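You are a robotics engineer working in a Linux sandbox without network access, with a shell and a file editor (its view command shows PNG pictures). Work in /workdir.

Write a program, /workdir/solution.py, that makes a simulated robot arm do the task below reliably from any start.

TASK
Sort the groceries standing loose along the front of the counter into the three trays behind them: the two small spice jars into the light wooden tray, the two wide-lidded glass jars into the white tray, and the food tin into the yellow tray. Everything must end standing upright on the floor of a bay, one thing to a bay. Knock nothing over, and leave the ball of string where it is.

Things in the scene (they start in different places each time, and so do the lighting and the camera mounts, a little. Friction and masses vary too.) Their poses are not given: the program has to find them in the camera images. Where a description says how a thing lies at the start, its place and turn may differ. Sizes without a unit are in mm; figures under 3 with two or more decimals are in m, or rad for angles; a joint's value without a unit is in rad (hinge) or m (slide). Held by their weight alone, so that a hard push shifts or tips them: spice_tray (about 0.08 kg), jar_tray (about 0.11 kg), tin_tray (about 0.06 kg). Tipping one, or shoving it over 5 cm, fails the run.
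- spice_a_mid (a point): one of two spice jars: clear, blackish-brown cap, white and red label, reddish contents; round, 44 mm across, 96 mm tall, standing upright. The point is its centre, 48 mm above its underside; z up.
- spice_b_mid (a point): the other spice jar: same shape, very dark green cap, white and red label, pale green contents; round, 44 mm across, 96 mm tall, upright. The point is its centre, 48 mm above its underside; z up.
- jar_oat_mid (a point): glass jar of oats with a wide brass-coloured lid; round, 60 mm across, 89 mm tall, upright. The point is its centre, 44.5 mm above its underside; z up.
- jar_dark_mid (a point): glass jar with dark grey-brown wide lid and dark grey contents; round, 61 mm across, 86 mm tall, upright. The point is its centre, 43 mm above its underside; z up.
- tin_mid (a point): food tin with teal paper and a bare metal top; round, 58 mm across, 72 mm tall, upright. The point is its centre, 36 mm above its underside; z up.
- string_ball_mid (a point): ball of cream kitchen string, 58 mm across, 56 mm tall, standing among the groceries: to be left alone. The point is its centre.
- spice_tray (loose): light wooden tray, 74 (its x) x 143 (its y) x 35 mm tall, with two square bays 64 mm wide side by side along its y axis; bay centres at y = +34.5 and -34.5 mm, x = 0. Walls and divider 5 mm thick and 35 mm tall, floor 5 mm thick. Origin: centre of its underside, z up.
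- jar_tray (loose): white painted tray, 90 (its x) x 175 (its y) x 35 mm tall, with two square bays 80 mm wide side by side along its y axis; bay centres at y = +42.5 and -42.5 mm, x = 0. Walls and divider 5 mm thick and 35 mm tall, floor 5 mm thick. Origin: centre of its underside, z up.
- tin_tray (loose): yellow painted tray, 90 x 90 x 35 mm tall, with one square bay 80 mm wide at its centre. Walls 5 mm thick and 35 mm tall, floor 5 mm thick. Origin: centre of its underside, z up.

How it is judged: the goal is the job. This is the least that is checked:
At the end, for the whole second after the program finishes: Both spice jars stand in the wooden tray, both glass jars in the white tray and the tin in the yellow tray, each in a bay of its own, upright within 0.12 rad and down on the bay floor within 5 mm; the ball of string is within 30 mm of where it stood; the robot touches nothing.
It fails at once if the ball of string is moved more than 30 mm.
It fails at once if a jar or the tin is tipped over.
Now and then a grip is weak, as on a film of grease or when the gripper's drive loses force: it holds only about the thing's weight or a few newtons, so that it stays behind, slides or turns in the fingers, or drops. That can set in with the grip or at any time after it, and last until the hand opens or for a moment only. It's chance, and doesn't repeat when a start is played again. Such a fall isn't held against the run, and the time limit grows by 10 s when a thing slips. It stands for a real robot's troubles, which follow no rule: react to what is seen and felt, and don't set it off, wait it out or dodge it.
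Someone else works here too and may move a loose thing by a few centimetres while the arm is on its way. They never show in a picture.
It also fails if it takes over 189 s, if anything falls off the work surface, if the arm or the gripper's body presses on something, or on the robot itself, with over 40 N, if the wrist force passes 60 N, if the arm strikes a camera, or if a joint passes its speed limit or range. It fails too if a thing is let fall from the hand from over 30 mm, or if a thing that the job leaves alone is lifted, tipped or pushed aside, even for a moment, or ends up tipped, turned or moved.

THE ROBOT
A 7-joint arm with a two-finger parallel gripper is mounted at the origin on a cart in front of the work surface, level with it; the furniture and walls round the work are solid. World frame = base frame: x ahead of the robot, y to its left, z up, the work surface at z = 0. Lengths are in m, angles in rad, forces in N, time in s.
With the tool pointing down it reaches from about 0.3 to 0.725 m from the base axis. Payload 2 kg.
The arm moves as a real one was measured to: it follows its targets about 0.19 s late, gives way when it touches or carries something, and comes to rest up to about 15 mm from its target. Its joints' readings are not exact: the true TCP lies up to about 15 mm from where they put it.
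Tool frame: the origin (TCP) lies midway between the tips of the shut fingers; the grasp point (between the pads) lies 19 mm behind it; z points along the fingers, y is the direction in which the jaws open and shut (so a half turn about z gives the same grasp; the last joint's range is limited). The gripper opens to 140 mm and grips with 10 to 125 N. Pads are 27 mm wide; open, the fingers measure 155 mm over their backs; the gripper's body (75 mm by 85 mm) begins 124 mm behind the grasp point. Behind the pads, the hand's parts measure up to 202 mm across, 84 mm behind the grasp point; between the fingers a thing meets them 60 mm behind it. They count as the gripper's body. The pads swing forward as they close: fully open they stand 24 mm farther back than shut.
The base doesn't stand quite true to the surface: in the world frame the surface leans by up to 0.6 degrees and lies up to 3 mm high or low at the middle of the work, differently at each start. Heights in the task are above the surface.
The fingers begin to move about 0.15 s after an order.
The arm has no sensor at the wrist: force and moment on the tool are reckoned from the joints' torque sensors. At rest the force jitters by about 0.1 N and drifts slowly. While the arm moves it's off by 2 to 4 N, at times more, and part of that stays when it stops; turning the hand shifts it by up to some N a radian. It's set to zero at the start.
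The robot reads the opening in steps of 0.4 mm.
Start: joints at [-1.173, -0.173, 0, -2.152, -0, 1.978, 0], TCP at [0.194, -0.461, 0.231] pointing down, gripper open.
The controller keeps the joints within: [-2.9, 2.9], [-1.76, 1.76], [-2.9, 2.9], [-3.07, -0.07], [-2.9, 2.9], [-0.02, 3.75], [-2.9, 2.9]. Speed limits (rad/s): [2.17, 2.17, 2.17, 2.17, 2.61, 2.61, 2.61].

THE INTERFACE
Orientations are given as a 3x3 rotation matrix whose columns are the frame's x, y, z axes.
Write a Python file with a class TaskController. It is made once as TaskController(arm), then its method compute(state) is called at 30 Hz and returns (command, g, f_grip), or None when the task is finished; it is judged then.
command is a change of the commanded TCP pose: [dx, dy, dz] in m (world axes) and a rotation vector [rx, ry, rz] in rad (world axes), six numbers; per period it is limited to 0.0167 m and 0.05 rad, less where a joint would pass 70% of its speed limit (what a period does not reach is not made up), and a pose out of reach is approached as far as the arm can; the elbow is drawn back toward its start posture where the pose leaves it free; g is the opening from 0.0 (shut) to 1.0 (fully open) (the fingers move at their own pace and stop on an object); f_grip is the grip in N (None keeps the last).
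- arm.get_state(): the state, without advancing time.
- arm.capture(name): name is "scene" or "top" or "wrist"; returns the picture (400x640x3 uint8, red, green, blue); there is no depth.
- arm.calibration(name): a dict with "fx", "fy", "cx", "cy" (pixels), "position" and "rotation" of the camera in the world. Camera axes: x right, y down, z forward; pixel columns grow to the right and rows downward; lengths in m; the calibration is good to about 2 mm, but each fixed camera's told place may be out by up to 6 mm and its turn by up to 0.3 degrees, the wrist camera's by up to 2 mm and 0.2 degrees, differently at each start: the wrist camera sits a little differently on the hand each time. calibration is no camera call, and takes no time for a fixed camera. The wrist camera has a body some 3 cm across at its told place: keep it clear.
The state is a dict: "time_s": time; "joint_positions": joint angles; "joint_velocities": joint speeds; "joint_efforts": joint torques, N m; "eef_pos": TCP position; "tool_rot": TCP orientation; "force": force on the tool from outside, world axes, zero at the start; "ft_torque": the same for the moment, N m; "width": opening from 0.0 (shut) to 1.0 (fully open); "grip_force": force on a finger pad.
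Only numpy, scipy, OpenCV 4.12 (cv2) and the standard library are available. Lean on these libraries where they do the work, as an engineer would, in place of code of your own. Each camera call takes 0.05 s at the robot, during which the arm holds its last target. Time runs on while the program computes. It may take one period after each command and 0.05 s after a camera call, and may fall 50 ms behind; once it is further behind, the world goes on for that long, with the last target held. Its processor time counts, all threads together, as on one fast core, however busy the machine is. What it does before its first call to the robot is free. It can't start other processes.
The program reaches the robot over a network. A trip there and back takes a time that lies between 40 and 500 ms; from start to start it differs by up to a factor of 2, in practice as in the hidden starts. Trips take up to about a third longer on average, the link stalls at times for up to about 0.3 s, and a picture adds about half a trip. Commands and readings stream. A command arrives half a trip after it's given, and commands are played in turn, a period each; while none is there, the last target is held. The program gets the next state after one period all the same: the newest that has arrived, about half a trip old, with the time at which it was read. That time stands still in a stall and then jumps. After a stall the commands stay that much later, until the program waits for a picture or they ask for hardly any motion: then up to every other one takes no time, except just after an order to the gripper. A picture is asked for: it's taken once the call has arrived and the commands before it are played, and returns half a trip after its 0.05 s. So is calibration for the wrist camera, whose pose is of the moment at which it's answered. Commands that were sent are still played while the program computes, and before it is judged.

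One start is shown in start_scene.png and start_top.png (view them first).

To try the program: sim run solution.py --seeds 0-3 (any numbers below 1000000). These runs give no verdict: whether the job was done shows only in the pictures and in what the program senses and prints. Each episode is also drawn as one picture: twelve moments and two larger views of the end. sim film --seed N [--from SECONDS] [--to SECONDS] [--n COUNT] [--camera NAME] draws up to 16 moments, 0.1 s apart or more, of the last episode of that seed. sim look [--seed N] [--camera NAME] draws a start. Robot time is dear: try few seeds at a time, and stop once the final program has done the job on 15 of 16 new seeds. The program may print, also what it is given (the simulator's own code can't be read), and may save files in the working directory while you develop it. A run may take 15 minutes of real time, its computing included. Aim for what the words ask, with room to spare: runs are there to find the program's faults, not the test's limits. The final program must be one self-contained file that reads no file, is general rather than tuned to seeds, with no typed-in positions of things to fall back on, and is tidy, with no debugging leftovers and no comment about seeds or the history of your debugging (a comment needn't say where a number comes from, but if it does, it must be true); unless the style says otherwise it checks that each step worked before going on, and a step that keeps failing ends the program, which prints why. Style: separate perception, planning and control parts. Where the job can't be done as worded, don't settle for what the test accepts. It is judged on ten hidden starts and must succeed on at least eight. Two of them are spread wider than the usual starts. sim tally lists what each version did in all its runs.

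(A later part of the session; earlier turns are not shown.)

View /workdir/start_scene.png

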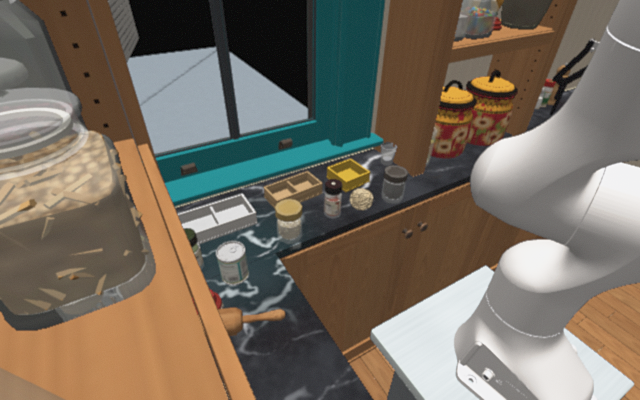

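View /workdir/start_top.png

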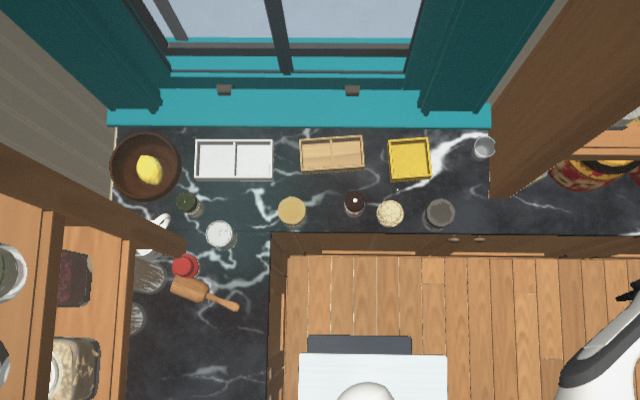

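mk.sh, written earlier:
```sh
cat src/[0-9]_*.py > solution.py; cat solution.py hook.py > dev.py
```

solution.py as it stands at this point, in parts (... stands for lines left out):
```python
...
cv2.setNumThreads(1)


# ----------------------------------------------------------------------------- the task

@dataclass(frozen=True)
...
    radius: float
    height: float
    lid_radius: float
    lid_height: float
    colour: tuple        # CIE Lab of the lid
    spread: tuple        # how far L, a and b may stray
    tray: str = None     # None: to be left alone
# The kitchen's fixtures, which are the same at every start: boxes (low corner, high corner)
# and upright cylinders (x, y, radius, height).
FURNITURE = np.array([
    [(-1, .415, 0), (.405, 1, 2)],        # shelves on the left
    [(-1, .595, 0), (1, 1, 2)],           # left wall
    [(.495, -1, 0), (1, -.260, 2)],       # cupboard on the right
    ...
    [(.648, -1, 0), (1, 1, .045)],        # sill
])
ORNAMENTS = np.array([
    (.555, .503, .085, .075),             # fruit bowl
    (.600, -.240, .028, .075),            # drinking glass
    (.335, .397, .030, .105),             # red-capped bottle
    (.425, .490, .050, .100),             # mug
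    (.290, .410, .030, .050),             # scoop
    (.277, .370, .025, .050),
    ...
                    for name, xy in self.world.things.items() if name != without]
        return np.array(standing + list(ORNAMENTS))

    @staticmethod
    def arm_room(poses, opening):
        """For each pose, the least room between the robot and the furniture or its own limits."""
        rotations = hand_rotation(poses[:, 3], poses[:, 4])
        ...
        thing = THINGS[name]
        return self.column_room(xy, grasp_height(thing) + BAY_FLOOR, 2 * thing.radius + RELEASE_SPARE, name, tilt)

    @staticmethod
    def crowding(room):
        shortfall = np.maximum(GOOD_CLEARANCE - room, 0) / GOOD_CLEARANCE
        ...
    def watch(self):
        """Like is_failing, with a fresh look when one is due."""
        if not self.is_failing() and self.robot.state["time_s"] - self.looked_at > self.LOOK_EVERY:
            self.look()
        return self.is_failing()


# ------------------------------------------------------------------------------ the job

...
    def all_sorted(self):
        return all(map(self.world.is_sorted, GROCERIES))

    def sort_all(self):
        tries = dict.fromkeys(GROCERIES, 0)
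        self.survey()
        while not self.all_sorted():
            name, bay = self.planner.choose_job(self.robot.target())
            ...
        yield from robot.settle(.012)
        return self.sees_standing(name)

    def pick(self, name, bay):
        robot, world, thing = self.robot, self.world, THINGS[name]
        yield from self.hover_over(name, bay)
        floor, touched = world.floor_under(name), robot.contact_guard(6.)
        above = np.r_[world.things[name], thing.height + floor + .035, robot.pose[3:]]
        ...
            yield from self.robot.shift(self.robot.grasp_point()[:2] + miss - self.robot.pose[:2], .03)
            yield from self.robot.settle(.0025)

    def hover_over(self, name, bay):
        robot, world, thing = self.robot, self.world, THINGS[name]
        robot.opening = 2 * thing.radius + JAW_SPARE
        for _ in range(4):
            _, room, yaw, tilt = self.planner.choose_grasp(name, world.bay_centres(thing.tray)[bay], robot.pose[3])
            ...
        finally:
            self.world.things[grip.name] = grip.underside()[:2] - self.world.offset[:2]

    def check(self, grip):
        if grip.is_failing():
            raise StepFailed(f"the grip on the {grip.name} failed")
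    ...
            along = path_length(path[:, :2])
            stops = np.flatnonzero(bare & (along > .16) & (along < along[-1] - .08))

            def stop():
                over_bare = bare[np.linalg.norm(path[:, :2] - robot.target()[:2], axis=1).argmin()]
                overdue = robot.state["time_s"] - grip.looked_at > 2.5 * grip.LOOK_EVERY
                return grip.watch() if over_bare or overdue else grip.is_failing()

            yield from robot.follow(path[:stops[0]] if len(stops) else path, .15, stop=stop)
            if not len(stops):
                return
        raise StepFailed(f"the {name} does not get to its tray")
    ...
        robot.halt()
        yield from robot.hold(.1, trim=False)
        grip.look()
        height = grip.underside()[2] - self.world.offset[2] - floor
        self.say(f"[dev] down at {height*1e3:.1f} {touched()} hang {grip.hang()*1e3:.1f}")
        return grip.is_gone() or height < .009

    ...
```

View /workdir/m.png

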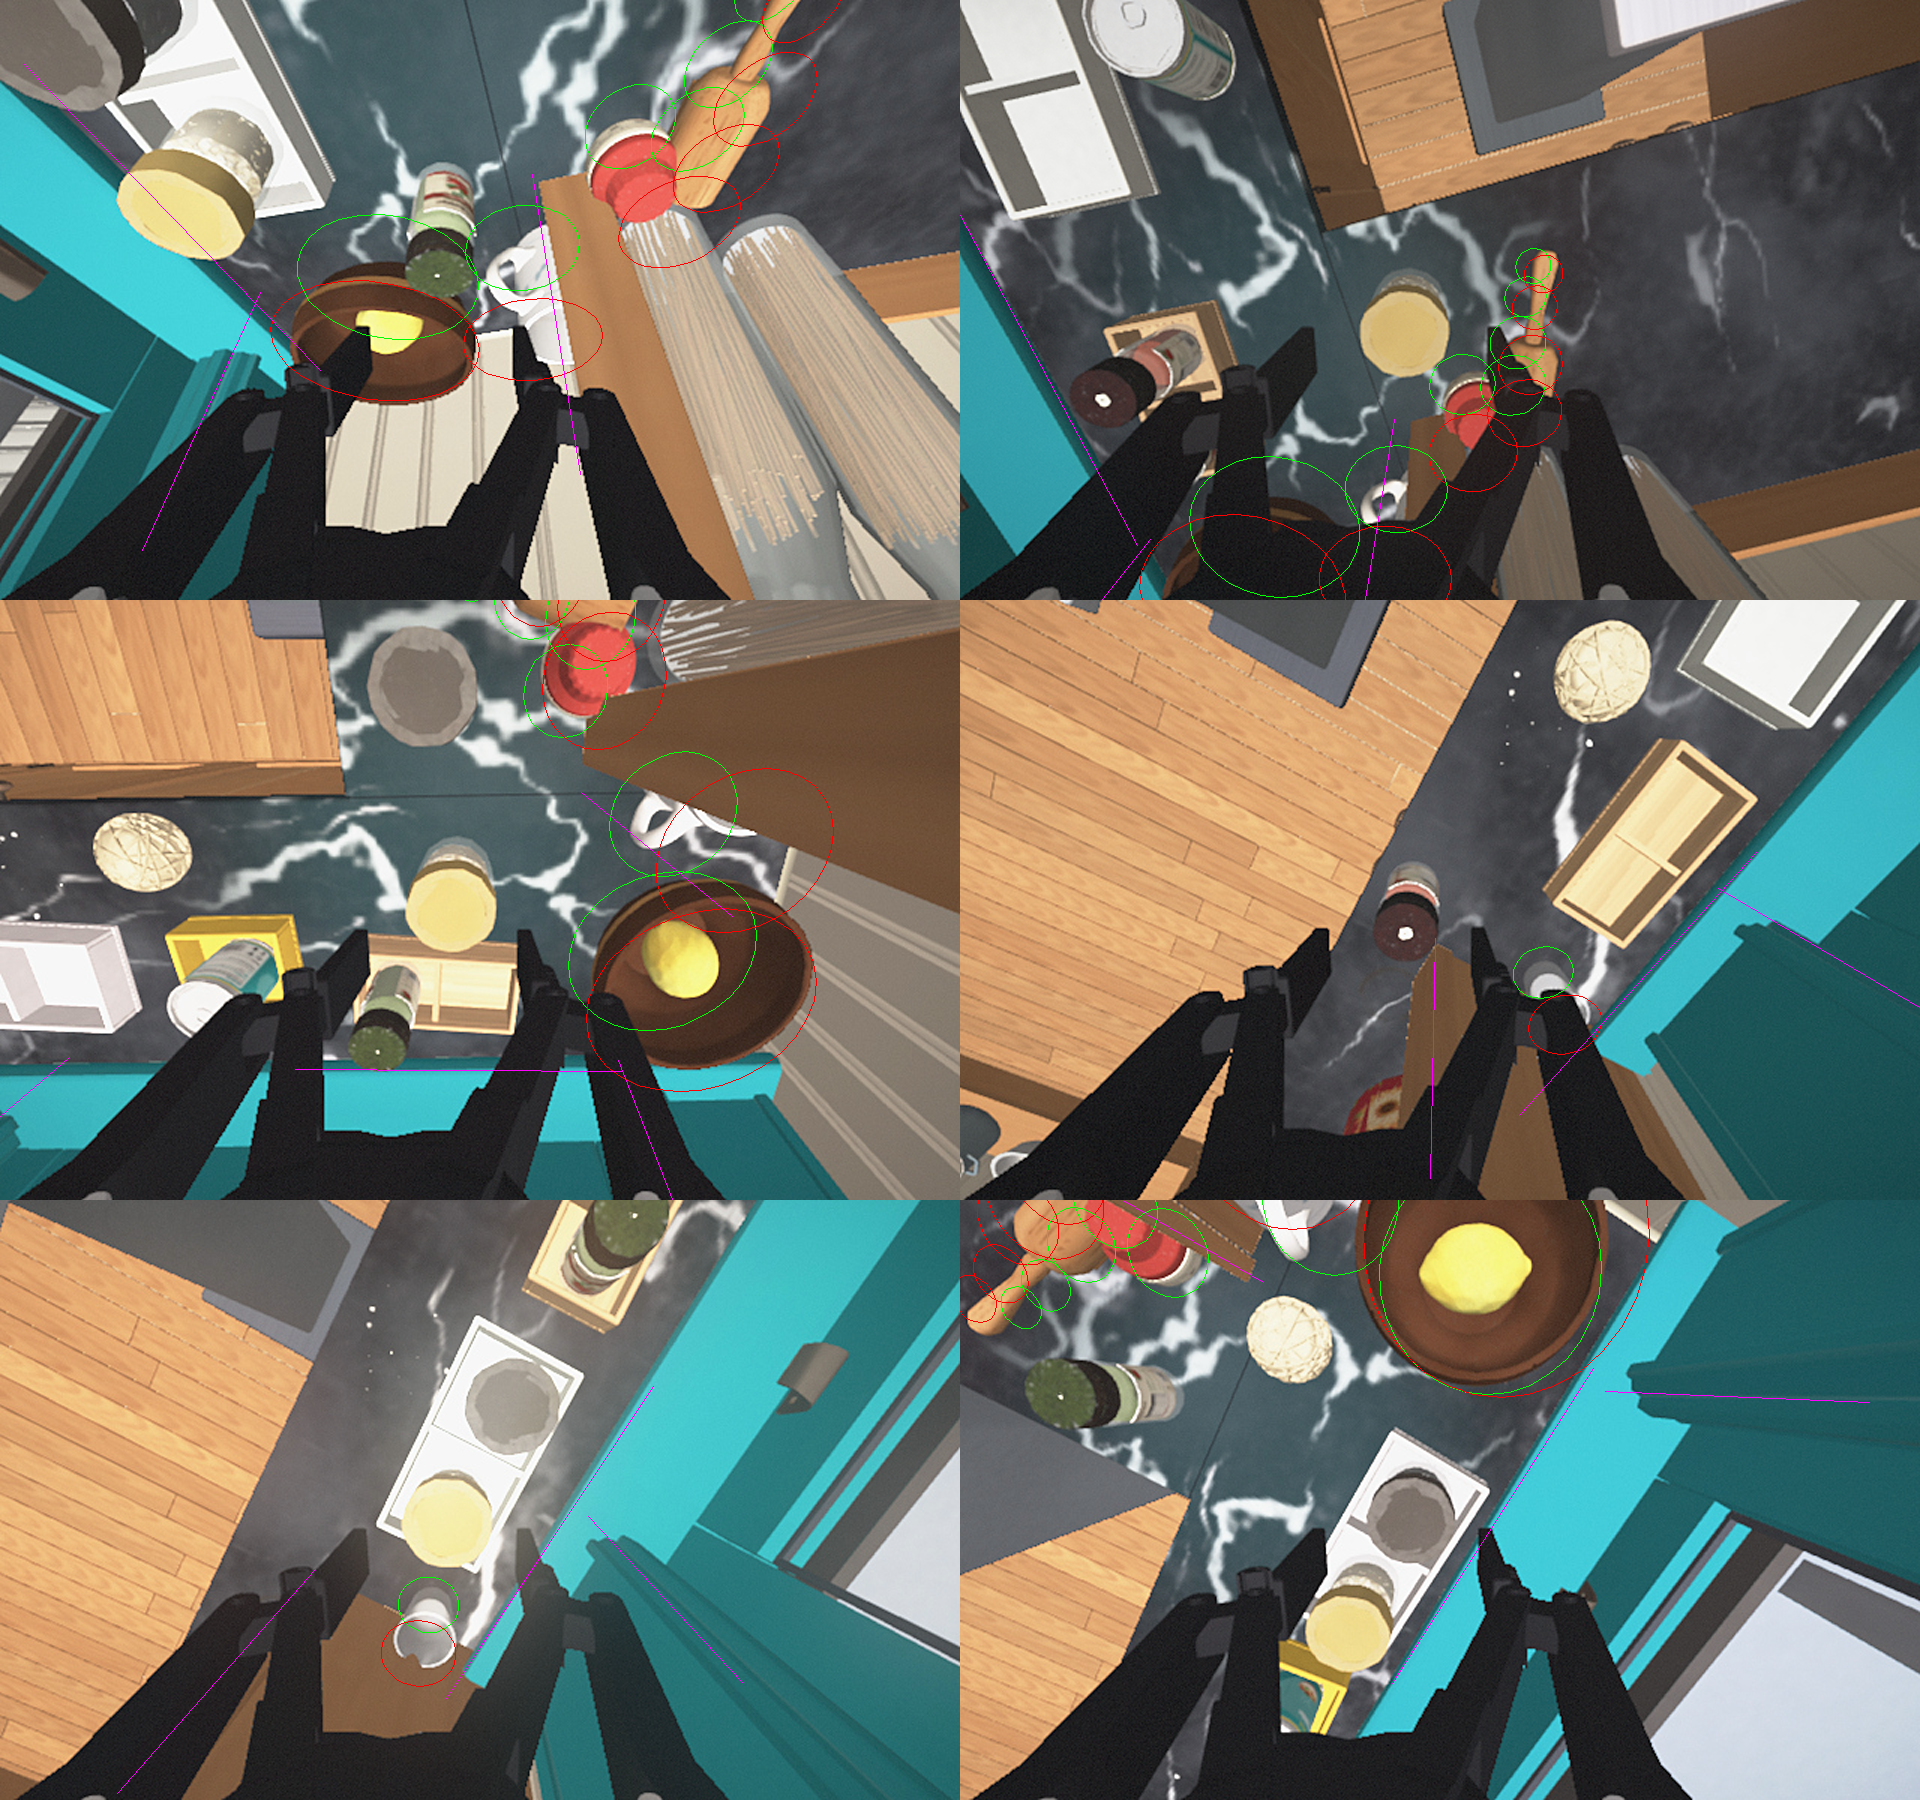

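```bash
cd /workdir; python3 - <<'E'
import re
s=open('src/0_head.py').read()
s=s.replace("(.405, 1, 2)]","(.402, 1, 2)]").replace("(.555, .503, .085, .075)","(.553, .502, .083, .072)").replace("(.335, .397, .030, .105)","(.335, .397, .030, .090)").replace("(.425, .490, .050, .100)","(.422, .497, .048, .095)")
s=s.replace("# ----------------------------------------------------------------------------- the task","# ---------------------------------------------------------------------------- the scene")
s=s.replace("    lid_height: float\n","    lid_height: float    # for the string, the height of its widest outline\n")
open('src/0_head.py','w').write(s)
s=open('src/6_job.py').read()
s=re.sub(r' *self\.say\(f"\[dev\].*\n','',s)
s=s.replace("""        height = grip.underside()[2] - self.world.offset[2] - floor
        return grip.is_gone() or height < .009""","""        return grip.is_gone() or grip.underside()[2] - self.world.offset[2] < floor + .009""")
s=s.replace("            yield from robot.follow(path[:stops[0]] if len(stops) else path, .15, stop=stop)\n            if not len(stops):","            yield from robot.follow(path[:stops[0]] if len(stops) else path, .15, stop=stop)\n            if not len(stops):")
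s=s.replace("""            def stop():
""","""            def stop():
                # A picture holds the arm up, so few are taken where a falling thing would land badly.
""")
s=s.replace("    def pick(self, name, bay):\n","    def pick(self, name, bay):\n        \"\"\"Take hold of a thing; returns the Grip.\"\"\"\n")
s=s.replace("    def hover_over(self, name, bay):\n","    def hover_over(self, name, bay):\n        \"\"\"Bring the hand above a thing, planning again if it or its neighbours have been moved.\"\"\"\n")
s=s.replace("    def sort_all(self):\n","    def sort_all(self):\n        \"\"\"Move one thing after another until a top picture shows them all in their bays.\"\"\"\n")
s=s.replace("    def check(self, grip):","    @staticmethod\n    def check(grip):")
open('src/6_job.py','w').write(s)
s=open('src/5_task.py').read()
s=s.replace("""            self.look()
        return self.is_failing()""","""            self.look()
            if self.unseen:
                self.look()
        return self.is_failing()""")
open('src/5_task.py','w').write(s)
E
sh mk.sh; awk 'length>120{print FILENAME": "FNR}' solution.py; wc -l solution.py; sed -n '/-- planning/,$p' solution.py | head -330
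```

```bash
cd /workdir; sed -n '/-- control/,$p' solution.py
```

```text
solution.py: 305
solution.py: 320
solution.py: 424
solution.py: 718
1234 solution.py
# ----------------------------------------------------------------------------- planning

GRASP_BACK = .019            # from the TCP back to the grasp point, which hand poses refer to
FULL_OPENING = .140
JAW_SPARE = .032             # opening beyond a thing's width on the way down to it
RELEASE_SPARE = .020
TRAVEL_Z = .155              # the empty hand clears everything on the counter at this height
CARRY_GAP = .015             # under a carried thing, over what it passes
SIDE_GAP = .018
GOOD_CLEARANCE, LEAST_CLEARANCE = .020, -.006    # the spheres are larger than the parts they cover
WRIST_MIN_RADIUS = .19       # from the base axis
YAWS = np.radians(np.arange(-135, 136, 15))
TILTS = (0., .15, .3, .45, .6)
PARK = np.array([.276, -.33, .20, -.87, 0.])    # out of the top camera's way


def grasp_height(thing):
    return max(thing.height - .025, .057)


def hand_rotation(yaw, tilt):
    cy, sy, ct, st = np.cos(yaw), np.sin(yaw), np.cos(tilt), np.sin(tilt)
    rows = [[cy * ct, sy, cy * st], [sy * ct, -cy, sy * st], [st, 0 * st, -ct]]
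    return np.moveaxis(np.array(rows), (0, 1), (-2, -1))


def finger_spheres(opening):
    """Spheres (x, y, z, radius) that cover the fingers, in tool axes about the grasp point."""
    tip = GRASP_BACK - .024 * (opening / FULL_OPENING) ** 2.5
    spheres = []
    for side in (-1, 1):
        for back in (.005, .016, .028, .041, .055):
            radius = .0045 + .08 * back
            spheres += [(x * (.0145 - radius), side * (opening / 2 + radius), tip - back, radius) for x in (-1, 0, 1)]
        spheres += [(x, side * (opening / 2 + .006), tip - .068, .009) for x in (-.012, .012)]
        knuckle = np.array([0, side * (opening / 2 + .013), tip - .078, .021])
        spheres += list(np.linspace(knuckle, (0, side * .045, -.15, .022), 4))
        spheres += list(np.linspace((0, side * opening / 2, tip - .085, .017), (0, side * .012, -.135, .02), 3))
    return np.array(spheres)


HAND_SPHERES = np.array([(0, 0, -.15, .05), (0, 0, -.2, .05), (0, 0, -.26, .055), (.045, .045, -.25, .04),
                         (-.085, -.021, -.21, .035), (0, 0, -.33, .055), (0, 0, -.38, .055)])


def arm_spheres(poses, rotations):
    """Centres and radii of spheres that cover wrist and forearm, with the elbow straight up."""
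    def unit(v):
        return v / np.linalg.norm(v, axis=-1, keepdims=True)

    upper, fore, kink = np.hypot(.316, .0825), np.hypot(.384, .0825), np.arctan2(.0825, .384)
    axis = rotations[:, :, 2]
    head = poses[:, :3] - (.351 - GRASP_BACK) * axis
    wrist = head - .088 * unit(head * (1, 1, 0))
    for _ in range(3):
        reach, rise = np.linalg.norm(wrist[:, :2], axis=1), wrist[:, 2] - .333
        span = np.hypot(reach, rise)
        bend = np.arccos(np.clip((span ** 2 + fore ** 2 - upper ** 2) / (2 * span * fore), -1, 1))
        pitch = np.arctan2(rise, reach) - bend - kink
        forearm = np.c_[unit(wrist[:, :2]) * np.cos(pitch)[:, None], np.sin(pitch)]
        left = unit(np.cross(forearm, axis))
        wrist = head - .088 * np.cross(axis, left)
    parts = np.array([(0, 0, .06), (0, .078, .057), (.08, .085, .045), (.16, .06, .05), (.25, 0, .07)])
    centres = wrist[:, None] - parts[:, :1] * forearm[:, None] + parts[:, 1:2] * left[:, None]
    return centres, parts[:, 2]


def polyline(points, spacing=.004):
    """Evenly spaced poses along straight pieces, counting turns as travel."""
    points = np.array(points)
    along = path_length(points)
    s = np.linspace(0, along[-1], int(along[-1] / spacing) + 2)
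    return np.stack([np.interp(s, along, column) for column in points.T], 1)


def path_length(poses):
    steps = np.diff(poses, axis=0) * np.array([1, 1, 1, .25, .5])[:poses.shape[1]]
    return np.r_[0, np.cumsum(np.linalg.norm(steps, axis=1) + 1e-9)]


def rounded(path, sigma):
    """The path with its corners rounded and its ends kept."""
    pad = int(4 * sigma) + 1
    padded = np.pad(path, ((pad, pad), (0, 0)), "reflect", reflect_type="odd")
    return ndimage.gaussian_filter1d(padded, sigma, axis=0)[pad:-pad]


def with_turn(positions, start, end, window):
    """Poses along the positions that turn from one pose to the other within a share of the way."""
    share = np.clip((np.linspace(0, 1, len(positions)) - window[0]) / (window[1] - window[0]), 0, 1)
    share = share * share * (3 - 2 * share)
    return np.c_[positions, start[3:] + share[:, None] * (end[3:] - start[3:])]


class Planner:
    TURN_WINDOWS = ((0, 1), (0, .55), (.45, 1), (.3, .7))

    def __init__(self, world):
        self.world = world

    def cylinders(self, without=None):
        standing = [(*xy, THINGS[name].radius, THINGS[name].height + self.world.floor_under(name))
                    for name, xy in self.world.things.items() if name != without]
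        return np.array(standing + list(ORNAMENTS))

    @staticmethod
    def arm_room(poses, opening):
        """For each pose, the least room between the robot and the furniture or its own limits."""
        rotations = hand_rotation(poses[:, 3], poses[:, 4])
        spheres = np.r_[finger_spheres(opening), HAND_SPHERES]
        hand = poses[:, None, :3] + spheres[:, :3] @ rotations.transpose(0, 2, 1)
        arm, arm_radii = arm_spheres(poses, rotations)
        centres, radii = np.concatenate([hand, arm], 1), np.r_[spheres[:, 3], arm_radii + .012]
        room = np.min([box_distance(centres, *box) - radii for box in FURNITURE], axis=(0, 2))
        room = np.minimum(room, np.linalg.norm(arm[:, 0, :2], axis=1) - WRIST_MIN_RADIUS)
        wound_up = np.abs(np.arctan2(poses[:, 1], poses[:, 0]) - poses[:, 3]) > 2.4
        return np.where(wound_up, -1., room)

    def finger_room(self, poses, opening, without):
        """For each pose, the least room between the fingers and what stands on the counter."""
        fingers = finger_spheres(opening)
        centres = poses[:, None, :3] + fingers[:, :3] @ hand_rotation(poses[:, 3], poses[:, 4]).transpose(0, 2, 1)
        room = np.full(len(poses), np.inf)
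        for x, y, radius, height in self.cylinders(without):
            aside = np.hypot(centres[..., 0] - x, centres[..., 1] - y) - radius
            gap = np.hypot(np.maximum(aside, 0), np.maximum(centres[..., 2] - height, 0)) - fingers[:, 3]
            room = np.minimum(room, gap.min(1))
        return room

    def column_room(self, xy, z, opening, name, tilt):
        """For each yaw, the least clearance on the way straight down to a place."""
        heights = (z, z + .025, TRAVEL_Z)
        poses = np.array([(*xy, height, yaw, tilt) for yaw in YAWS for height in heights])
        room = np.minimum(self.arm_room(poses, opening), self.finger_room(poses, opening, name))
        return room.reshape(len(YAWS), -1).min(1)

    def pick_room(self, name, tilt):
        thing = THINGS[name]
        return self.column_room(self.world.things[name], grasp_height(thing), 2 * thing.radius + JAW_SPARE, name, tilt)

    def place_room(self, name, xy, tilt):
        thing = THINGS[name]
        return self.column_room(xy, grasp_height(thing) + BAY_FLOOR, 2 * thing.radius + RELEASE_SPARE, name, tilt)

    @staticmethod
    def crowding(room):
        shortfall = np.maximum(GOOD_CLEARANCE - room, 0) / GOOD_CLEARANCE
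        return 2 * shortfall + 4 * shortfall ** 2

    def choose_grasp(self, name, target, yaw_now):
        """(cost, room, yaw, tilt) of the best grasp, bearing in mind the release at `target`."""
        options = []
        for tilt in TILTS:
            room = self.pick_room(name, tilt)
            onward = (self.crowding(self.place_room(name, target, tilt))
                      + .15 * np.abs(YAWS - YAWS[:, None])).min(1)
            cost = self.crowding(room) + onward + .1 * np.abs(YAWS - yaw_now) + tilt
            best = cost.argmin()
            options.append((cost[best], room[best], YAWS[best], tilt))
        return min(options)

    def choose_release_yaw(self, name, target, yaw_now, tilt):
        return YAWS[(self.crowding(self.place_room(name, target, tilt)) + .15 * np.abs(YAWS - yaw_now)).argmin()]

    def choose_job(self, pose):
        """(name, bay number) of the move that has the most room and the safest way."""
        options = []
        for name in GROCERIES:
            if name in self.world.things and not self.world.is_sorted(name):
                xy = self.world.things[name]
                for bay in self.world.free_bays(name):
                    target = self.world.bay_centres(THINGS[name].tray)[bay]
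                    way = self.route(name, xy, target)[1]
                    options.append((.7 * way + .3 * np.linalg.norm(xy - pose[:2]), name, bay, target))
        if not options:
            raise StepFailed("no free bay for what is left")
        best = (np.inf,)
        for cost, name, bay, target in sorted(options, key=lambda option: option[:3]):
            if cost < best[0]:
                best = min(best, (cost + self.choose_grasp(name, target, pose[3])[0], name, bay))
        return best[1:]

    def height_to_clear(self, name, places, gap=SIDE_GAP):
        """The top of whatever a thing carried over these places would come within `gap` of."""
        reach, top = THINGS[name].radius + gap, np.zeros(places.shape[:-1])
        for x, y, radius, height in self.cylinders(name):
            top = np.maximum(top, height * (np.linalg.norm(places - (x, y), axis=-1) < radius + reach))
        for tray, (xy, yaw) in self.world.trays.items():
            corner = np.array(TRAYS[tray].size) / 2
            top = np.maximum(top, RIM_HEIGHT * (box_distance((places - xy) @ turn2d(yaw), -corner, corner) < reach))
        for low, high in FURNITURE:
            top = np.maximum(top, high[2] * (box_distance(places, low[:2], high[:2]) < reach))
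        return top

    def route(self, name, start, end, penalty=None):
        """The way to carry a thing, and its cost: over bare counter, and round what is tall."""
        step = .006
        places = grid(WORK_HALF, step) + WORK_CENTRE
        top = np.minimum(self.height_to_clear(name, places, SIDE_GAP + .004), .2)
        cost = 1 + (top / .035) ** 3 + 7 * (self.height_to_clear(name, places, .003) > 0)
        cost = ndimage.gaussian_filter(cost, .8) + (np.clip(.06 - inland(places), 0, None) / .02) ** 3
        if penalty:
            coarse = penalty(places[::4, ::4].reshape(-1, 2)).reshape(places[::4, ::4].shape[:2])
            cost += ndimage.map_coordinates(coarse, np.indices(cost.shape) / 4, order=1, mode="nearest")
        index = np.arange(cost.size).reshape(cost.shape)
        a = np.concatenate([v.ravel() for v in (index[:-1], index[:, :-1], index[:-1, :-1], index[:-1, 1:])])
        b = np.concatenate([v.ravel() for v in (index[1:], index[:, 1:], index[1:, 1:], index[1:, :-1])])
        cost, places = cost.ravel(), places.reshape(-1, 2)
        edges = (cost[a] + cost[b]) / 2 * np.linalg.norm(places[a] - places[b], axis=1)
        node, goal = (np.linalg.norm(places - p, axis=1).argmin() for p in (start, end))
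        total, onward = dijkstra(sparse.csr_matrix((edges, (a, b)), (cost.size,) * 2), False, goal, True)
        nodes = [node]
        while nodes[-1] != goal:
            nodes.append(onward[nodes[-1]])
        return rounded(polyline([start, *places[nodes[1:-1]], end]), 2.5), total[node]

    def carry(self, name, start, target, hang):
        """Poses that carry a thing, `hang` below the grasp point, as low as is safe to above `target`."""
        opening, release_yaw = 2 * THINGS[name].radius, self.choose_release_yaw(name, target, start[3], start[4])

        def poses_over(places, z):
            gone, left = (np.linalg.norm(places - end, axis=1) for end in (start[:2], target))
            yaw = start[3] + (release_yaw - start[3]) * gone / (gone + left + 1e-9)
            return np.c_[places, np.broadcast_to(z, yaw.shape), yaw, np.full_like(yaw, start[4])]

        def penalty(places):
            return 3 * self.crowding(self.arm_room(poses_over(places, hang + .05), opening) - .006)

        places = self.route(name, start[:2], target, penalty)[0]
        top = np.clip(self.height_to_clear(name, places), RIM_HEIGHT, .11)
        path = poses_over(places, top + np.where(top > RIM_HEIGHT, CARRY_GAP + .005, CARRY_GAP) + hang)
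        if self.arm_room(path, opening).min() < LEAST_CLEARANCE - .004:
            raise StepFailed(f"no way to carry the {name} past the furniture")
        for _ in range(8):
            tight = self.finger_room(path, opening, name) < CARRY_GAP
            if not tight.any():
                break
            path[tight, 2] += .006
        raised = ndimage.maximum_filter1d(path[:, 2], 13, mode="nearest")
        path[:, 2] = ndimage.gaussian_filter1d(raised, 2.5, mode="nearest")
        return path

    def nearest_landing(self, name, xy):
        """(xy, floor height) of the nearest place where a thing can be stood: bare counter or a free bay."""
        places = grid(.12, .004).reshape(-1, 2) + xy
        bare = places[(self.height_to_clear(name, places, .005) == 0) & (inland(places) > THINGS[name].radius - .005)]
        options = [(np.linalg.norm(p - xy), p, 0.) for p in bare]
        for number in self.world.free_bays(name):
            centre = self.world.bay_centres(THINGS[name].tray)[number]
            options.append((np.linalg.norm(centre - xy) - .01, centre, BAY_FLOOR))
        for _, place, floor in sorted(options, key=lambda option: option[0]):
            if self.height_to_clear(name, np.linspace(xy, place, 12)[2:], .004).max() <= max(
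                    RIM_HEIGHT, self.height_to_clear(name, xy, .004)):
                return place, floor
        raise StepFailed(f"nowhere to put down the {name}")

    def transit(self, start, end, opening):
        """Poses that take the empty hand from one raised pose to another."""
        def inward(pose):
            return np.r_[min(pose[0], .42 + .12 * (pose[1] > -.2)), np.clip(pose[1], -.12, .26), pose[2]]

        middle = (start[:3] + end[:3]) / 2
        at_start, at_end = self.arm_room(np.array([start, end]), opening)
        enough = min(GOOD_CLEARANCE + .01, at_start - .002, at_end - .002)
        options = []
        for via, window in product(([], [inward(middle)], [inward(start), inward(end)], [np.r_[.44, inward(middle)[1:]]]),
                                   self.TURN_WINDOWS):
            positions = rounded(polyline([start[:3], *via, end[:3]], .006), 3)
            if len(positions) < 30:
                positions = polyline(positions, path_length(positions)[-1] / 30)
            path = with_turn(positions, start, end, window)
            options.append((self.arm_room(polyline(path, .015), opening).min(), path))
            if options[-1][0] >= enough:
                break
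        room, path = max(options, key=lambda option: option[0])
        if room < min(LEAST_CLEARANCE, at_start) - .004:
            raise StepFailed("no way past the furniture")
        return path


# ------------------------------------------------------------------------------ control

GRIP_FORCE, HARD_GRIP_FORCE = 45., 110.


class Robot:
    """Moves the hand through poses on the map. Its generators yield one command per period."""

    PERIOD = 1 / 30
    LAG = (.15, .55)         # the arm's readings trail its targets by a time in this range
    TRIM_GAIN = 2.2          # 1/s

    def __init__(self, arm, world):
        self.arm, self.world = arm, world
        self.state = state = arm.get_state()
        self.sent = np.array(state["eef_pos"]), np.array(state["tool_rot"])
        self.pose = np.r_[self.grasp_point(), np.arctan2(self.sent[1][1, 0], self.sent[1][0, 0]), 0.]
        self.trim = np.zeros(3)      # added to the target to cancel sag and joint friction
        self.history = deque([(state["time_s"] - 1., self.pose[:3].copy())], maxlen=60)
        self.stale = 0               # periods since the last fresh reading
        self.trim_from = 0.          # no trimming before this time
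        self.opening, self.grip_force = FULL_OPENING, GRIP_FORCE
        self.lens = arm.calibration("wrist")
        self.mount = (self.sent[1].T @ (self.lens["position"] - self.sent[0]), self.sent[1].T @ self.lens["rotation"])

    def receive(self, state):
        fresh = state["time_s"] > self.state["time_s"]
        if fresh:
            if self.stale > 2:
                self.trim_from = state["time_s"] + .5
            self.state = state
        self.stale = 0 if fresh else self.stale + 1

    def grasp_point(self):
        """The grasp point as the arm reads it."""
        return self.state["eef_pos"] - GRASP_BACK * self.state["tool_rot"][:, 2]

    def frame(self):
        return self.grasp_point(), np.array(self.state["tool_rot"])

    def width(self):
        return self.state["width"] * FULL_OPENING

    def target(self):
        """The pose that the hand is sent to, on the map."""
        return self.pose - np.r_[self.world.offset, 0, 0]

    def top_view(self):
        image, lens = self.arm.capture("top"), self.arm.calibration("top")
        self.state = self.arm.get_state()
```

```text
# ------------------------------------------------------------------------------ control

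GRIP_FORCE, HARD_GRIP_FORCE = 45., 110.


class Robot:
    """Moves the hand through poses on the map. Its generators yield one command per period."""

    PERIOD = 1 / 30
    LAG = (.15, .55)         # the arm's readings trail its targets by a time in this range
    TRIM_GAIN = 2.2          # 1/s

    def __init__(self, arm, world):
        self.arm, self.world = arm, world
        self.state = state = arm.get_state()
        self.sent = np.array(state["eef_pos"]), np.array(state["tool_rot"])
        self.pose = np.r_[self.grasp_point(), np.arctan2(self.sent[1][1, 0], self.sent[1][0, 0]), 0.]
        self.trim = np.zeros(3)      # added to the target to cancel sag and joint friction
        self.history = deque([(state["time_s"] - 1., self.pose[:3].copy())], maxlen=60)
        self.stale = 0               # periods since the last fresh reading
        self.trim_from = 0.          # no trimming before this time
        self.opening, self.grip_force = FULL_OPENING, GRIP_FORCE
        self.lens = arm.calibration("wrist")
        self.mount = (self.sent[1].T @ (self.lens["position"] - self.sent[0]), self.sent[1].T @ self.lens["rotation"])

    def receive(self, state):
        fresh = state["time_s"] > self.state["time_s"]
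        if fresh:
            if self.stale > 2:
                self.trim_from = state["time_s"] + .5
            self.state = state
        self.stale = 0 if fresh else self.stale + 1

    def grasp_point(self):
        """The grasp point as the arm reads it."""
        return self.state["eef_pos"] - GRASP_BACK * self.state["tool_rot"][:, 2]

    def frame(self):
        return self.grasp_point(), np.array(self.state["tool_rot"])

    def width(self):
        return self.state["width"] * FULL_OPENING

    def target(self):
        """The pose that the hand is sent to, on the map."""
        return self.pose - np.r_[self.world.offset, 0, 0]

    def top_view(self):
        image, lens = self.arm.capture("top"), self.arm.calibration("top")
        self.state = self.arm.get_state()
        return View(image, lens, lens["position"], lens["rotation"])

    def wrist_view(self):
        image = self.arm.capture("wrist")
        self.state = self.arm.get_state()
        point, rotation = self.state["eef_pos"], self.state["tool_rot"]
        return View(image, self.lens, point + rotation @ self.mount[0], rotation @ self.mount[1])

    def hide_fingers(self, view):
        (point, rotation), fingers = self.frame(), finger_spheres(self.width())
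        view.hide_spheres(point + fingers[:, :3] @ rotation.T, fingers[:, 3])

    def _update_trim(self):
        """Integrate the distance from the stretch of path on which the hand should be by now."""
        now = self.state["time_s"]
        if self.stale or now < self.trim_from:
            return
        times, points = (np.array(column) for column in zip(*self.history))
        moments = now - np.linspace(*self.LAG, 60)
        errors = np.stack([np.interp(moments, times, column) for column in points.T], 1) - self.grasp_point()
        error = errors[np.linalg.norm(errors, axis=1).argmin()]
        error *= max(0., 1 - .0007 / (np.linalg.norm(error) + 1e-9))
        gain = np.interp(np.linalg.norm(errors[-1] - errors[0]), (.03, .1), (self.TRIM_GAIN, self.TRIM_GAIN / 3))
        self.trim = np.clip(self.trim + gain * self.PERIOD * error, -.02, .02)

    def step(self, pose, trim=True):
        """The command that aims at a pose given in the frame of the arm's readings."""
        self.pose = pose
        self.history.append((self.state["time_s"], pose[:3]))
        if trim:
            self._update_trim()
        rotation = hand_rotation(pose[3], pose[4])
        move = pose[:3] + GRASP_BACK * rotation[:, 2] + self.trim - self.sent[0]
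        turn = Rotation.from_matrix(rotation @ self.sent[1].T).as_rotvec()
        move *= .016 / max(np.linalg.norm(move), .016)
        turn *= .048 / max(np.linalg.norm(turn), .048)
        self.sent = self.sent[0] + move, Rotation.from_rotvec(turn).as_matrix() @ self.sent[1]
        return np.r_[move, turn]

    def await_link(self):
        """Hold still while the link stalls, so that no blind commands pile up."""
        while self.stale > 2:
            yield self.step(self.pose)

    def hold(self, seconds, trim=True):
        for _ in range(round(seconds / self.PERIOD)):
            yield self.step(self.pose, trim)

    def follow(self, path, speed, accel=.5, stop=None):
        """Follow map poses with a trapezoid speed; returns False if `stop()` ended it early."""
        path = np.r_[[self.pose], np.asarray(path) + np.r_[self.world.offset, 0, 0]]
        along = path_length(path)
        done = pace = 0.
        while done < along[-1]:
            yield from self.await_link()
            if stop and stop():
                return False
            pace = min(speed, pace + accel * self.PERIOD, max(np.sqrt(2 * accel * (along[-1] - done)) - .01, .01))
            done += pace * self.PERIOD
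            yield self.step(np.array([np.interp(done, along, column) for column in path.T]))
        return True

    def move_z(self, z, speed, stop=None):
        pose = self.target()
        pose[2] = z
        return (yield from self.follow([pose], speed, stop=stop))

    def lower(self, z, speed, stop, slow_for=0.):
        """Go straight down, slowing while the hand is off its line; False if `stop()` ended it.

        Joint friction draws a descending hand toward the base, so the trim is eased outward as it starts.
        """
        reach = np.linalg.norm(self.pose[:2])
        outward = np.r_[self.pose[:2] / reach, 0]
        lacking = max(0., np.interp(reach, (.45, .58), (.003, .0065)) - self.trim @ outward)
        start, goal, pace = self.pose[2], z + self.world.offset[2], .01
        while self.pose[2] > goal:
            yield from self.await_link()
            if stop():
                return False
            astray = np.linalg.norm(self.grasp_point()[:2] - self.pose[:2])
            limit = speed / 2 if self.pose[2] < goal + slow_for else speed
            pace = min(pace + .1 * self.PERIOD, np.interp(astray, (.002, .005), (limit, .008)))
            if start - self.pose[2] < .01:
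                self.trim = self.trim + outward * lacking * pace * self.PERIOD / .01
            yield self.step(np.r_[self.pose[:2], max(goal, self.pose[2] - pace * self.PERIOD), self.pose[3:]])
        return True

    def shift(self, xy, speed, stop=None):
        return (yield from self.follow([self.target() + np.r_[xy, 0, 0, 0]], speed, stop=stop))

    def settle(self, tolerance, timeout=2., stop=None):
        """Wait until the hand rests within `tolerance` of its target; False if `stop()` ended it."""
        recent = deque(maxlen=5)
        for _ in range(round(timeout / self.PERIOD)):
            if stop and stop():
                return False
            if not recent or self.state["time_s"] > recent[-1][0]:
                recent.append((self.state["time_s"], self.grasp_point()))
            still = len(recent) == 5 and np.linalg.norm(recent[-1][1] - recent[0][1]) < tolerance / 3
            if still and np.linalg.norm(recent[-1][1] - self.pose[:3]) < tolerance:
                break
            yield self.step(self.pose)
        self._resync_rotation()
        return True

    def _resync_rotation(self):
        """The arm does not make up for a turn that its joint speed limits cut short, so ask for it again."""
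        resting = np.abs(self.state["joint_velocities"]).max() < .1
        if resting and Rotation.from_matrix(self.state["tool_rot"] @ self.sent[1].T).magnitude() > .08:
            self.sent = self.sent[0], np.array(self.state["tool_rot"])

    def halt(self):
        """Stop pressing down: draw the target back to the height that the hand is at."""
        self.pose = np.r_[self.pose[:2], self.grasp_point()[2], self.pose[3:]]
        self.history.clear()

    def contact_guard(self, limit):
        """A test for whether the upward force on the hand has grown by `limit` since now."""
        base, recent = self.state["force"][2], deque([0.], maxlen=2)

        def touched():
            recent.append(self.state["force"][2] - base)
            return min(recent) > limit
        return touched

    def work_fingers(self, opening, speed=.08):
        """Ease the fingers to an opening, or onto a thing, and wait for them to stop."""
        start = self.width()
        for self.opening in np.linspace(start, opening, int(abs(opening - start) / speed / self.PERIOD) + 2):
            yield self.step(self.pose, trim=False)
        began, widths = self.state["time_s"], deque(maxlen=4)
        while self.state["time_s"] < began + 1.5:
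            widths.append(self.width())
            if self.state["time_s"] > began + .4 and len(widths) == 4 and np.ptp(widths) < .0005:
                break
            yield self.step(self.pose, trim=False)


class Grip:
    """A thing in the hand, watched through the pad force and the wrist camera."""

    LOOK_EVERY = .35

    def __init__(self, robot, name, lid):
        self.robot, self.name, self.thing = robot, name, THINGS[name]
        self.frame = robot.frame()       # the hand's pose when it took hold; the lid is kept in this frame
        self.first_lid = self.lid = lid
        self.width = robot.width()
        self.looked_at = robot.state["time_s"]
        self.unseen, self.slipped = 0, False

    def underside(self):
        """The centre of the thing's underside, in the frame of the arm's readings."""
        point, rotation = self.robot.frame()
        return point + rotation @ self.frame[1].T @ (self.lid - (0, 0, self.thing.height) - self.frame[0])

    def hang(self):
        """How far the underside is below the grasp point."""
        return self.frame[0][2] - self.lid[2] + self.thing.height

    def look(self):
        """Find the lid in a new wrist picture; returns the picture with the thing masked out."""
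        view = self.robot.wrist_view()
        self.looked_at = self.robot.state["time_s"]
        in_hand = view.moved(self.robot.frame(), self.frame)
        best = fit_lid(in_hand, self.thing, self.lid[:2], self.lid[2], reaches=(.001,))
        if not (best and best.score > .55 and self._in_place(in_hand, best.point)):
            found = [fit_lid(in_hand, self.thing, self.lid[:2], self.lid[2])]
            for drop in (0, .012, .024, .036):
                found += find_lids(in_hand, self.thing, self.first_lid[:2], .015, self.first_lid[2] - drop, 1)
            best = max(filter(None, found), key=lambda s: s.score, default=None)
        if not best or best.score < .4:
            self.unseen += 1
        else:
            self.unseen = 0
            if not self._in_place(in_hand, best.point):
                self.lid, self.slipped = best.point, True
        view.hide_cylinder(self.underside(), self.thing.radius + .003, self.thing.height)
        return view

    def _in_place(self, view, point):
        """Whether a sighting matches the lid; the picture tells less along the line of sight than across it."""
        sight = (self.lid - view.position) / np.linalg.norm(self.lid - view.position)
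        along = (point - self.lid) @ sight
        return abs(along) < .008 and np.linalg.norm(point - self.lid - along * sight) < .0014

    def is_gone(self):
        return self.robot.width() < self.width - .005

    def is_failing(self):
        return self.slipped or self.unseen > 1 or self.is_gone() or self.robot.state["grip_force"] < .7 * GRIP_FORCE

    def watch(self):
        """Like is_failing, with a fresh look when one is due."""
        if not self.is_failing() and self.robot.state["time_s"] - self.looked_at > self.LOOK_EVERY:
            self.look()
            if self.unseen:
                self.look()
        return self.is_failing()


# ------------------------------------------------------------------------------ the job

MAX_TRIES = 6


class TaskController:
    def __init__(self, arm):
        self.world = WorldMap()
        self.planner = Planner(self.world)
        self.robot = Robot(arm, self.world)
        self.script = self.run()

    def compute(self, state):
        self.robot.receive(state)
        command = next(self.script, None)
        if command is None:
            return None
        return command, float(np.clip(self.robot.opening / FULL_OPENING, 0, 1)), self.robot.grip_force

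    def say(self, text):
        print(f"{self.robot.state['time_s']:6.1f} s  {text}")

    def run(self):
        try:
            yield from self.sort_all()
            self.say("done: all five stand in their bays")
        except StepFailed as failure:
            self.say(f"giving up: {failure}")

    def all_sorted(self):
        return all(map(self.world.is_sorted, GROCERIES))

    def sort_all(self):
        """Move one thing after another until a top picture shows them all in their bays."""
        tries = dict.fromkeys(GROCERIES, 0)
        self.survey()
        while not self.all_sorted():
            name, bay = self.planner.choose_job(self.robot.target())
            tries[name] += 1
            if tries[name] > MAX_TRIES:
                raise StepFailed(f"{MAX_TRIES} tries did not get the {name} into its tray")
            try:
                grip = yield from self.pick(name, bay)
                yield from self.deliver(grip, bay)
            except StepFailed as failure:
                self.say(str(failure))
            in_sight = yield from self.withdraw(name)
            if in_sight and self.world.is_sorted(name):
                self.say(f"the {name} stands in the {THINGS[name].tray}")
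            if not in_sight or self.all_sorted():
                yield from self.travel(PARK)
                yield from self.robot.settle(.02)
                self.survey()

    def survey(self):
        for _ in range(3):
            missing = self.world.survey(self.robot.top_view())
            if not missing:
                return
        raise StepFailed(f"cannot find standing: {', '.join(missing)}")

    def travel(self, pose):
        path = self.planner.transit(self.robot.target(), np.array(pose), self.robot.opening)
        yield from self.robot.follow(path, .28)

    def look(self, focus, grip=None):
        """Update the map round the hand; returns the sighting of `focus`, or None."""
        view = grip.look() if grip else self.robot.wrist_view()
        self.robot.hide_fingers(view)
        return self.world.refresh(view, self.robot.target()[:2], focus, grip and grip.name).get(focus)

    def sees_standing(self, name):
        """Look whether the thing's lid is at the height that it has when it stands on the floor."""
        sighting = self.look(name)
        level = THINGS[name].height + self.world.floor_under(name) + self.world.offset[2]
        return bool(sighting) and abs(sighting.point[2] - level) < .012

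    def withdraw(self, name):
        """Let go and rise; returns whether the thing is then seen standing."""
        robot, opening = self.robot, 2 * THINGS[name].radius + RELEASE_SPARE
        robot.grip_force = GRIP_FORCE
        if robot.opening < opening:
            yield from robot.work_fingers(opening)
        yield from robot.move_z(max(TRAVEL_Z, robot.target()[2]), .1)
        yield from robot.settle(.012)
        return self.sees_standing(name)

    def pick(self, name, bay):
        """Take hold of a thing; returns the Grip."""
        robot, world, thing = self.robot, self.world, THINGS[name]
        yield from self.hover_over(name, bay)
        floor, touched = world.floor_under(name), robot.contact_guard(6.)
        above = np.r_[world.things[name], thing.height + floor + .035, robot.pose[3:]]
        if not ((yield from robot.follow([above], .07, stop=touched))
                and (yield from robot.lower(grasp_height(thing) + floor, .06, touched))
                and (yield from robot.settle(.003, stop=touched))):
            robot.halt()
            raise StepFailed(f"touched something on the way down to the {name}")
        for _ in range(3):
            yield from self.centre_fingers(name)
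            yield from robot.work_fingers(2 * thing.radius - .011)
            if abs(robot.width() - 2 * thing.radius) > .006:
                raise StepFailed(f"the fingers did not close on the {name}")
            grip = Grip(robot, name, self.lid_between_fingers(name))
            if not grip.is_failing():
                return grip
            self.say(f"the grip on the {name} is weak: gripping again")
            yield from robot.work_fingers(2 * thing.radius + JAW_SPARE)
        raise StepFailed(f"cannot get a firm grip on the {name}")

    def centre_fingers(self, name):
        for _ in range(2):
            miss = self.lid_between_fingers(name)[:2] - self.robot.grasp_point()[:2]
            if np.linalg.norm(miss) < .0035:
                return
            yield from self.robot.shift(self.robot.grasp_point()[:2] + miss - self.robot.pose[:2], .03)
            yield from self.robot.settle(.0025)

    def hover_over(self, name, bay):
        """Bring the hand above a thing, planning again if it or its neighbours have been moved."""
        robot, world, thing = self.robot, self.world, THINGS[name]
        robot.opening = 2 * thing.radius + JAW_SPARE
        for _ in range(4):
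            _, room, yaw, tilt = self.planner.choose_grasp(name, world.bay_centres(thing.tray)[bay], robot.pose[3])
            if room < LEAST_CLEARANCE:
                raise StepFailed(f"no room for the hand round the {name}")
            yield from self.travel([*world.things[name], TRAVEL_Z, yaw, tilt])
            yield from robot.settle(.01)
            if not (self.sees_standing(name) or self.sees_standing(name)):
                raise StepFailed(f"the {name} does not stand where it was seen")
            room_now = self.planner.pick_room(name, tilt)[np.abs(YAWS - yaw).argmin()]
            if np.linalg.norm(world.things[name] - robot.target()[:2]) < .02 and room_now > min(room - .004, .01):
                return
        raise StepFailed(f"cannot get above the {name}")

    def lid_between_fingers(self, name):
        thing, world = THINGS[name], self.world
        level = thing.height + world.floor_under(name) + world.offset[2]
        for _ in range(2):
            view, xy = self.robot.wrist_view(), self.robot.grasp_point()[:2]
            found = filter(None, [fit_lid(view, thing, xy, level), *find_lids(view, thing, xy, .02, level)])
            best = max(found, key=lambda s: s.score, default=None)
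            if best and best.score > .4:
                return best.point
        raise StepFailed(f"the {name} is not between the fingers")

    def deliver(self, grip, bay):
        """Take the thing to its bay; if the grip fails or the way is barred, stand it somewhere near."""
        try:
            yield from self.carry(grip, bay)
            yield from self.insert(grip, bay)
        except StepFailed:
            yield from self.put_down(grip)
            raise
        finally:
            self.world.things[grip.name] = grip.underside()[:2] - self.world.offset[:2]

    @staticmethod
    def check(grip):
        if grip.is_failing():
            raise StepFailed(f"the grip on the {grip.name} failed")

    def carry(self, grip, bay):
        """Lift the thing and take it to above its bay, in legs with a look round between them."""
        robot, name = self.robot, grip.name
        self.check(grip)
        yield from robot.move_z(robot.target()[2] + .018, .06, grip.is_failing)
        yield from robot.hold(.1)
        for _ in range(12):
            self.check(grip)
            self.look(None, grip)
            self.check(grip)
            path = self.planner.carry(name, robot.target(), self.world.bay_centres(grip.thing.tray)[bay], grip.hang())
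            if path[0, 2] > robot.target()[2] + .003:
                yield from robot.move_z(path[0, 2], .08, grip.is_failing)
                yield from robot.hold(.15)
                self.check(grip)
            bare = self.planner.height_to_clear(name, path[:, :2], .003) == 0
            along = path_length(path[:, :2])
            stops = np.flatnonzero(bare & (along > .16) & (along < along[-1] - .08))

            def stop():
                # A picture holds the arm up, so few are taken where a falling thing would land badly.
                over_bare = bare[np.linalg.norm(path[:, :2] - robot.target()[:2], axis=1).argmin()]
                overdue = robot.state["time_s"] - grip.looked_at > 2.5 * grip.LOOK_EVERY
                return grip.watch() if over_bare or overdue else grip.is_failing()

            yield from robot.follow(path[:stops[0]] if len(stops) else path, .15, stop=stop)
            if not len(stops):
                return
        raise StepFailed(f"the {name} does not get to its tray")

    def insert(self, grip, bay):
        """Line the thing up just above its bay and lower it to the floor."""
        robot, world, tray = self.robot, self.world, grip.thing.tray
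        for _ in range(6):
            yield from robot.settle(.005, 1., grip.is_failing)
            self.check(grip)
            seen = self.look(tray, grip) or self.look(tray, grip)
            self.check(grip)
            if not seen:
                raise StepFailed(f"cannot see the {tray}")
            miss = world.bay_centres(tray)[bay] + world.offset[:2] - grip.underside()[:2]
            if np.linalg.norm(miss) > .015:
                yield from self.carry(grip, bay)
                continue
            aim = np.r_[robot.grasp_point()[:2] + miss - world.offset[:2], robot.target()[2:]]
            if aim[2] > RIM_HEIGHT + grip.hang() + .011 or np.linalg.norm(miss) > .004:
                aim[2] = RIM_HEIGHT + grip.hang() + .008
                yield from robot.follow([aim], .03, stop=grip.is_failing)
                continue
            yield from robot.follow([aim], .03)
            if (yield from self.stand(grip, BAY_FLOOR)):
                return
            self.say(f"the {grip.name} did not go down into its bay")
            yield from robot.move_z(RIM_HEIGHT + grip.hang() + CARRY_GAP, .05)
        raise StepFailed(f"cannot line up the {grip.name} with its bay")

    def stand(self, grip, floor):
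        """Lower the thing until it touches; returns whether it is then down on the floor."""
        robot, touched = self.robot, self.robot.contact_guard(4.)
        if (yield from robot.lower(floor + grip.hang() - .007, .04, touched, slow_for=.013)):
            yield from robot.settle(.002, .4, touched)
        robot.halt()
        yield from robot.hold(.1, trim=False)
        grip.look()
        return grip.is_gone() or grip.underside()[2] - self.world.offset[2] < floor + .009

    def put_down(self, grip):
        """Squeeze, and stand the thing on the nearest free spot."""
        robot, world = self.robot, self.world
        robot.grip_force = HARD_GRIP_FORCE
        for _ in range(3):
            if grip.is_gone():
                return
            here = robot.pose[:2] + (grip.underside() - robot.grasp_point())[:2] - world.offset[:2]
            place, floor = self.planner.nearest_landing(grip.name, here)
            if robot.target()[2] - grip.hang() < floor + .005:
                place = here
            if np.linalg.norm(place - here) > .005:
                top = self.planner.height_to_clear(grip.name, np.linspace(here, place, 12), .002).max()
                if robot.target()[2] - grip.hang() < top + .006:
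                    yield from robot.move_z(top + .006 + grip.hang(), .04, grip.is_gone)
                yield from robot.shift(place - here, .06, grip.is_gone)
                yield from robot.settle(.005, .6, grip.is_gone)
            if not floor and robot.target()[2] > grip.hang() + .012:
                yield from robot.move_z(grip.hang() + .012, .1, grip.is_gone)
            if grip.is_gone() or (yield from self.stand(grip, floor)):
                return
            self.look(None, grip)
```

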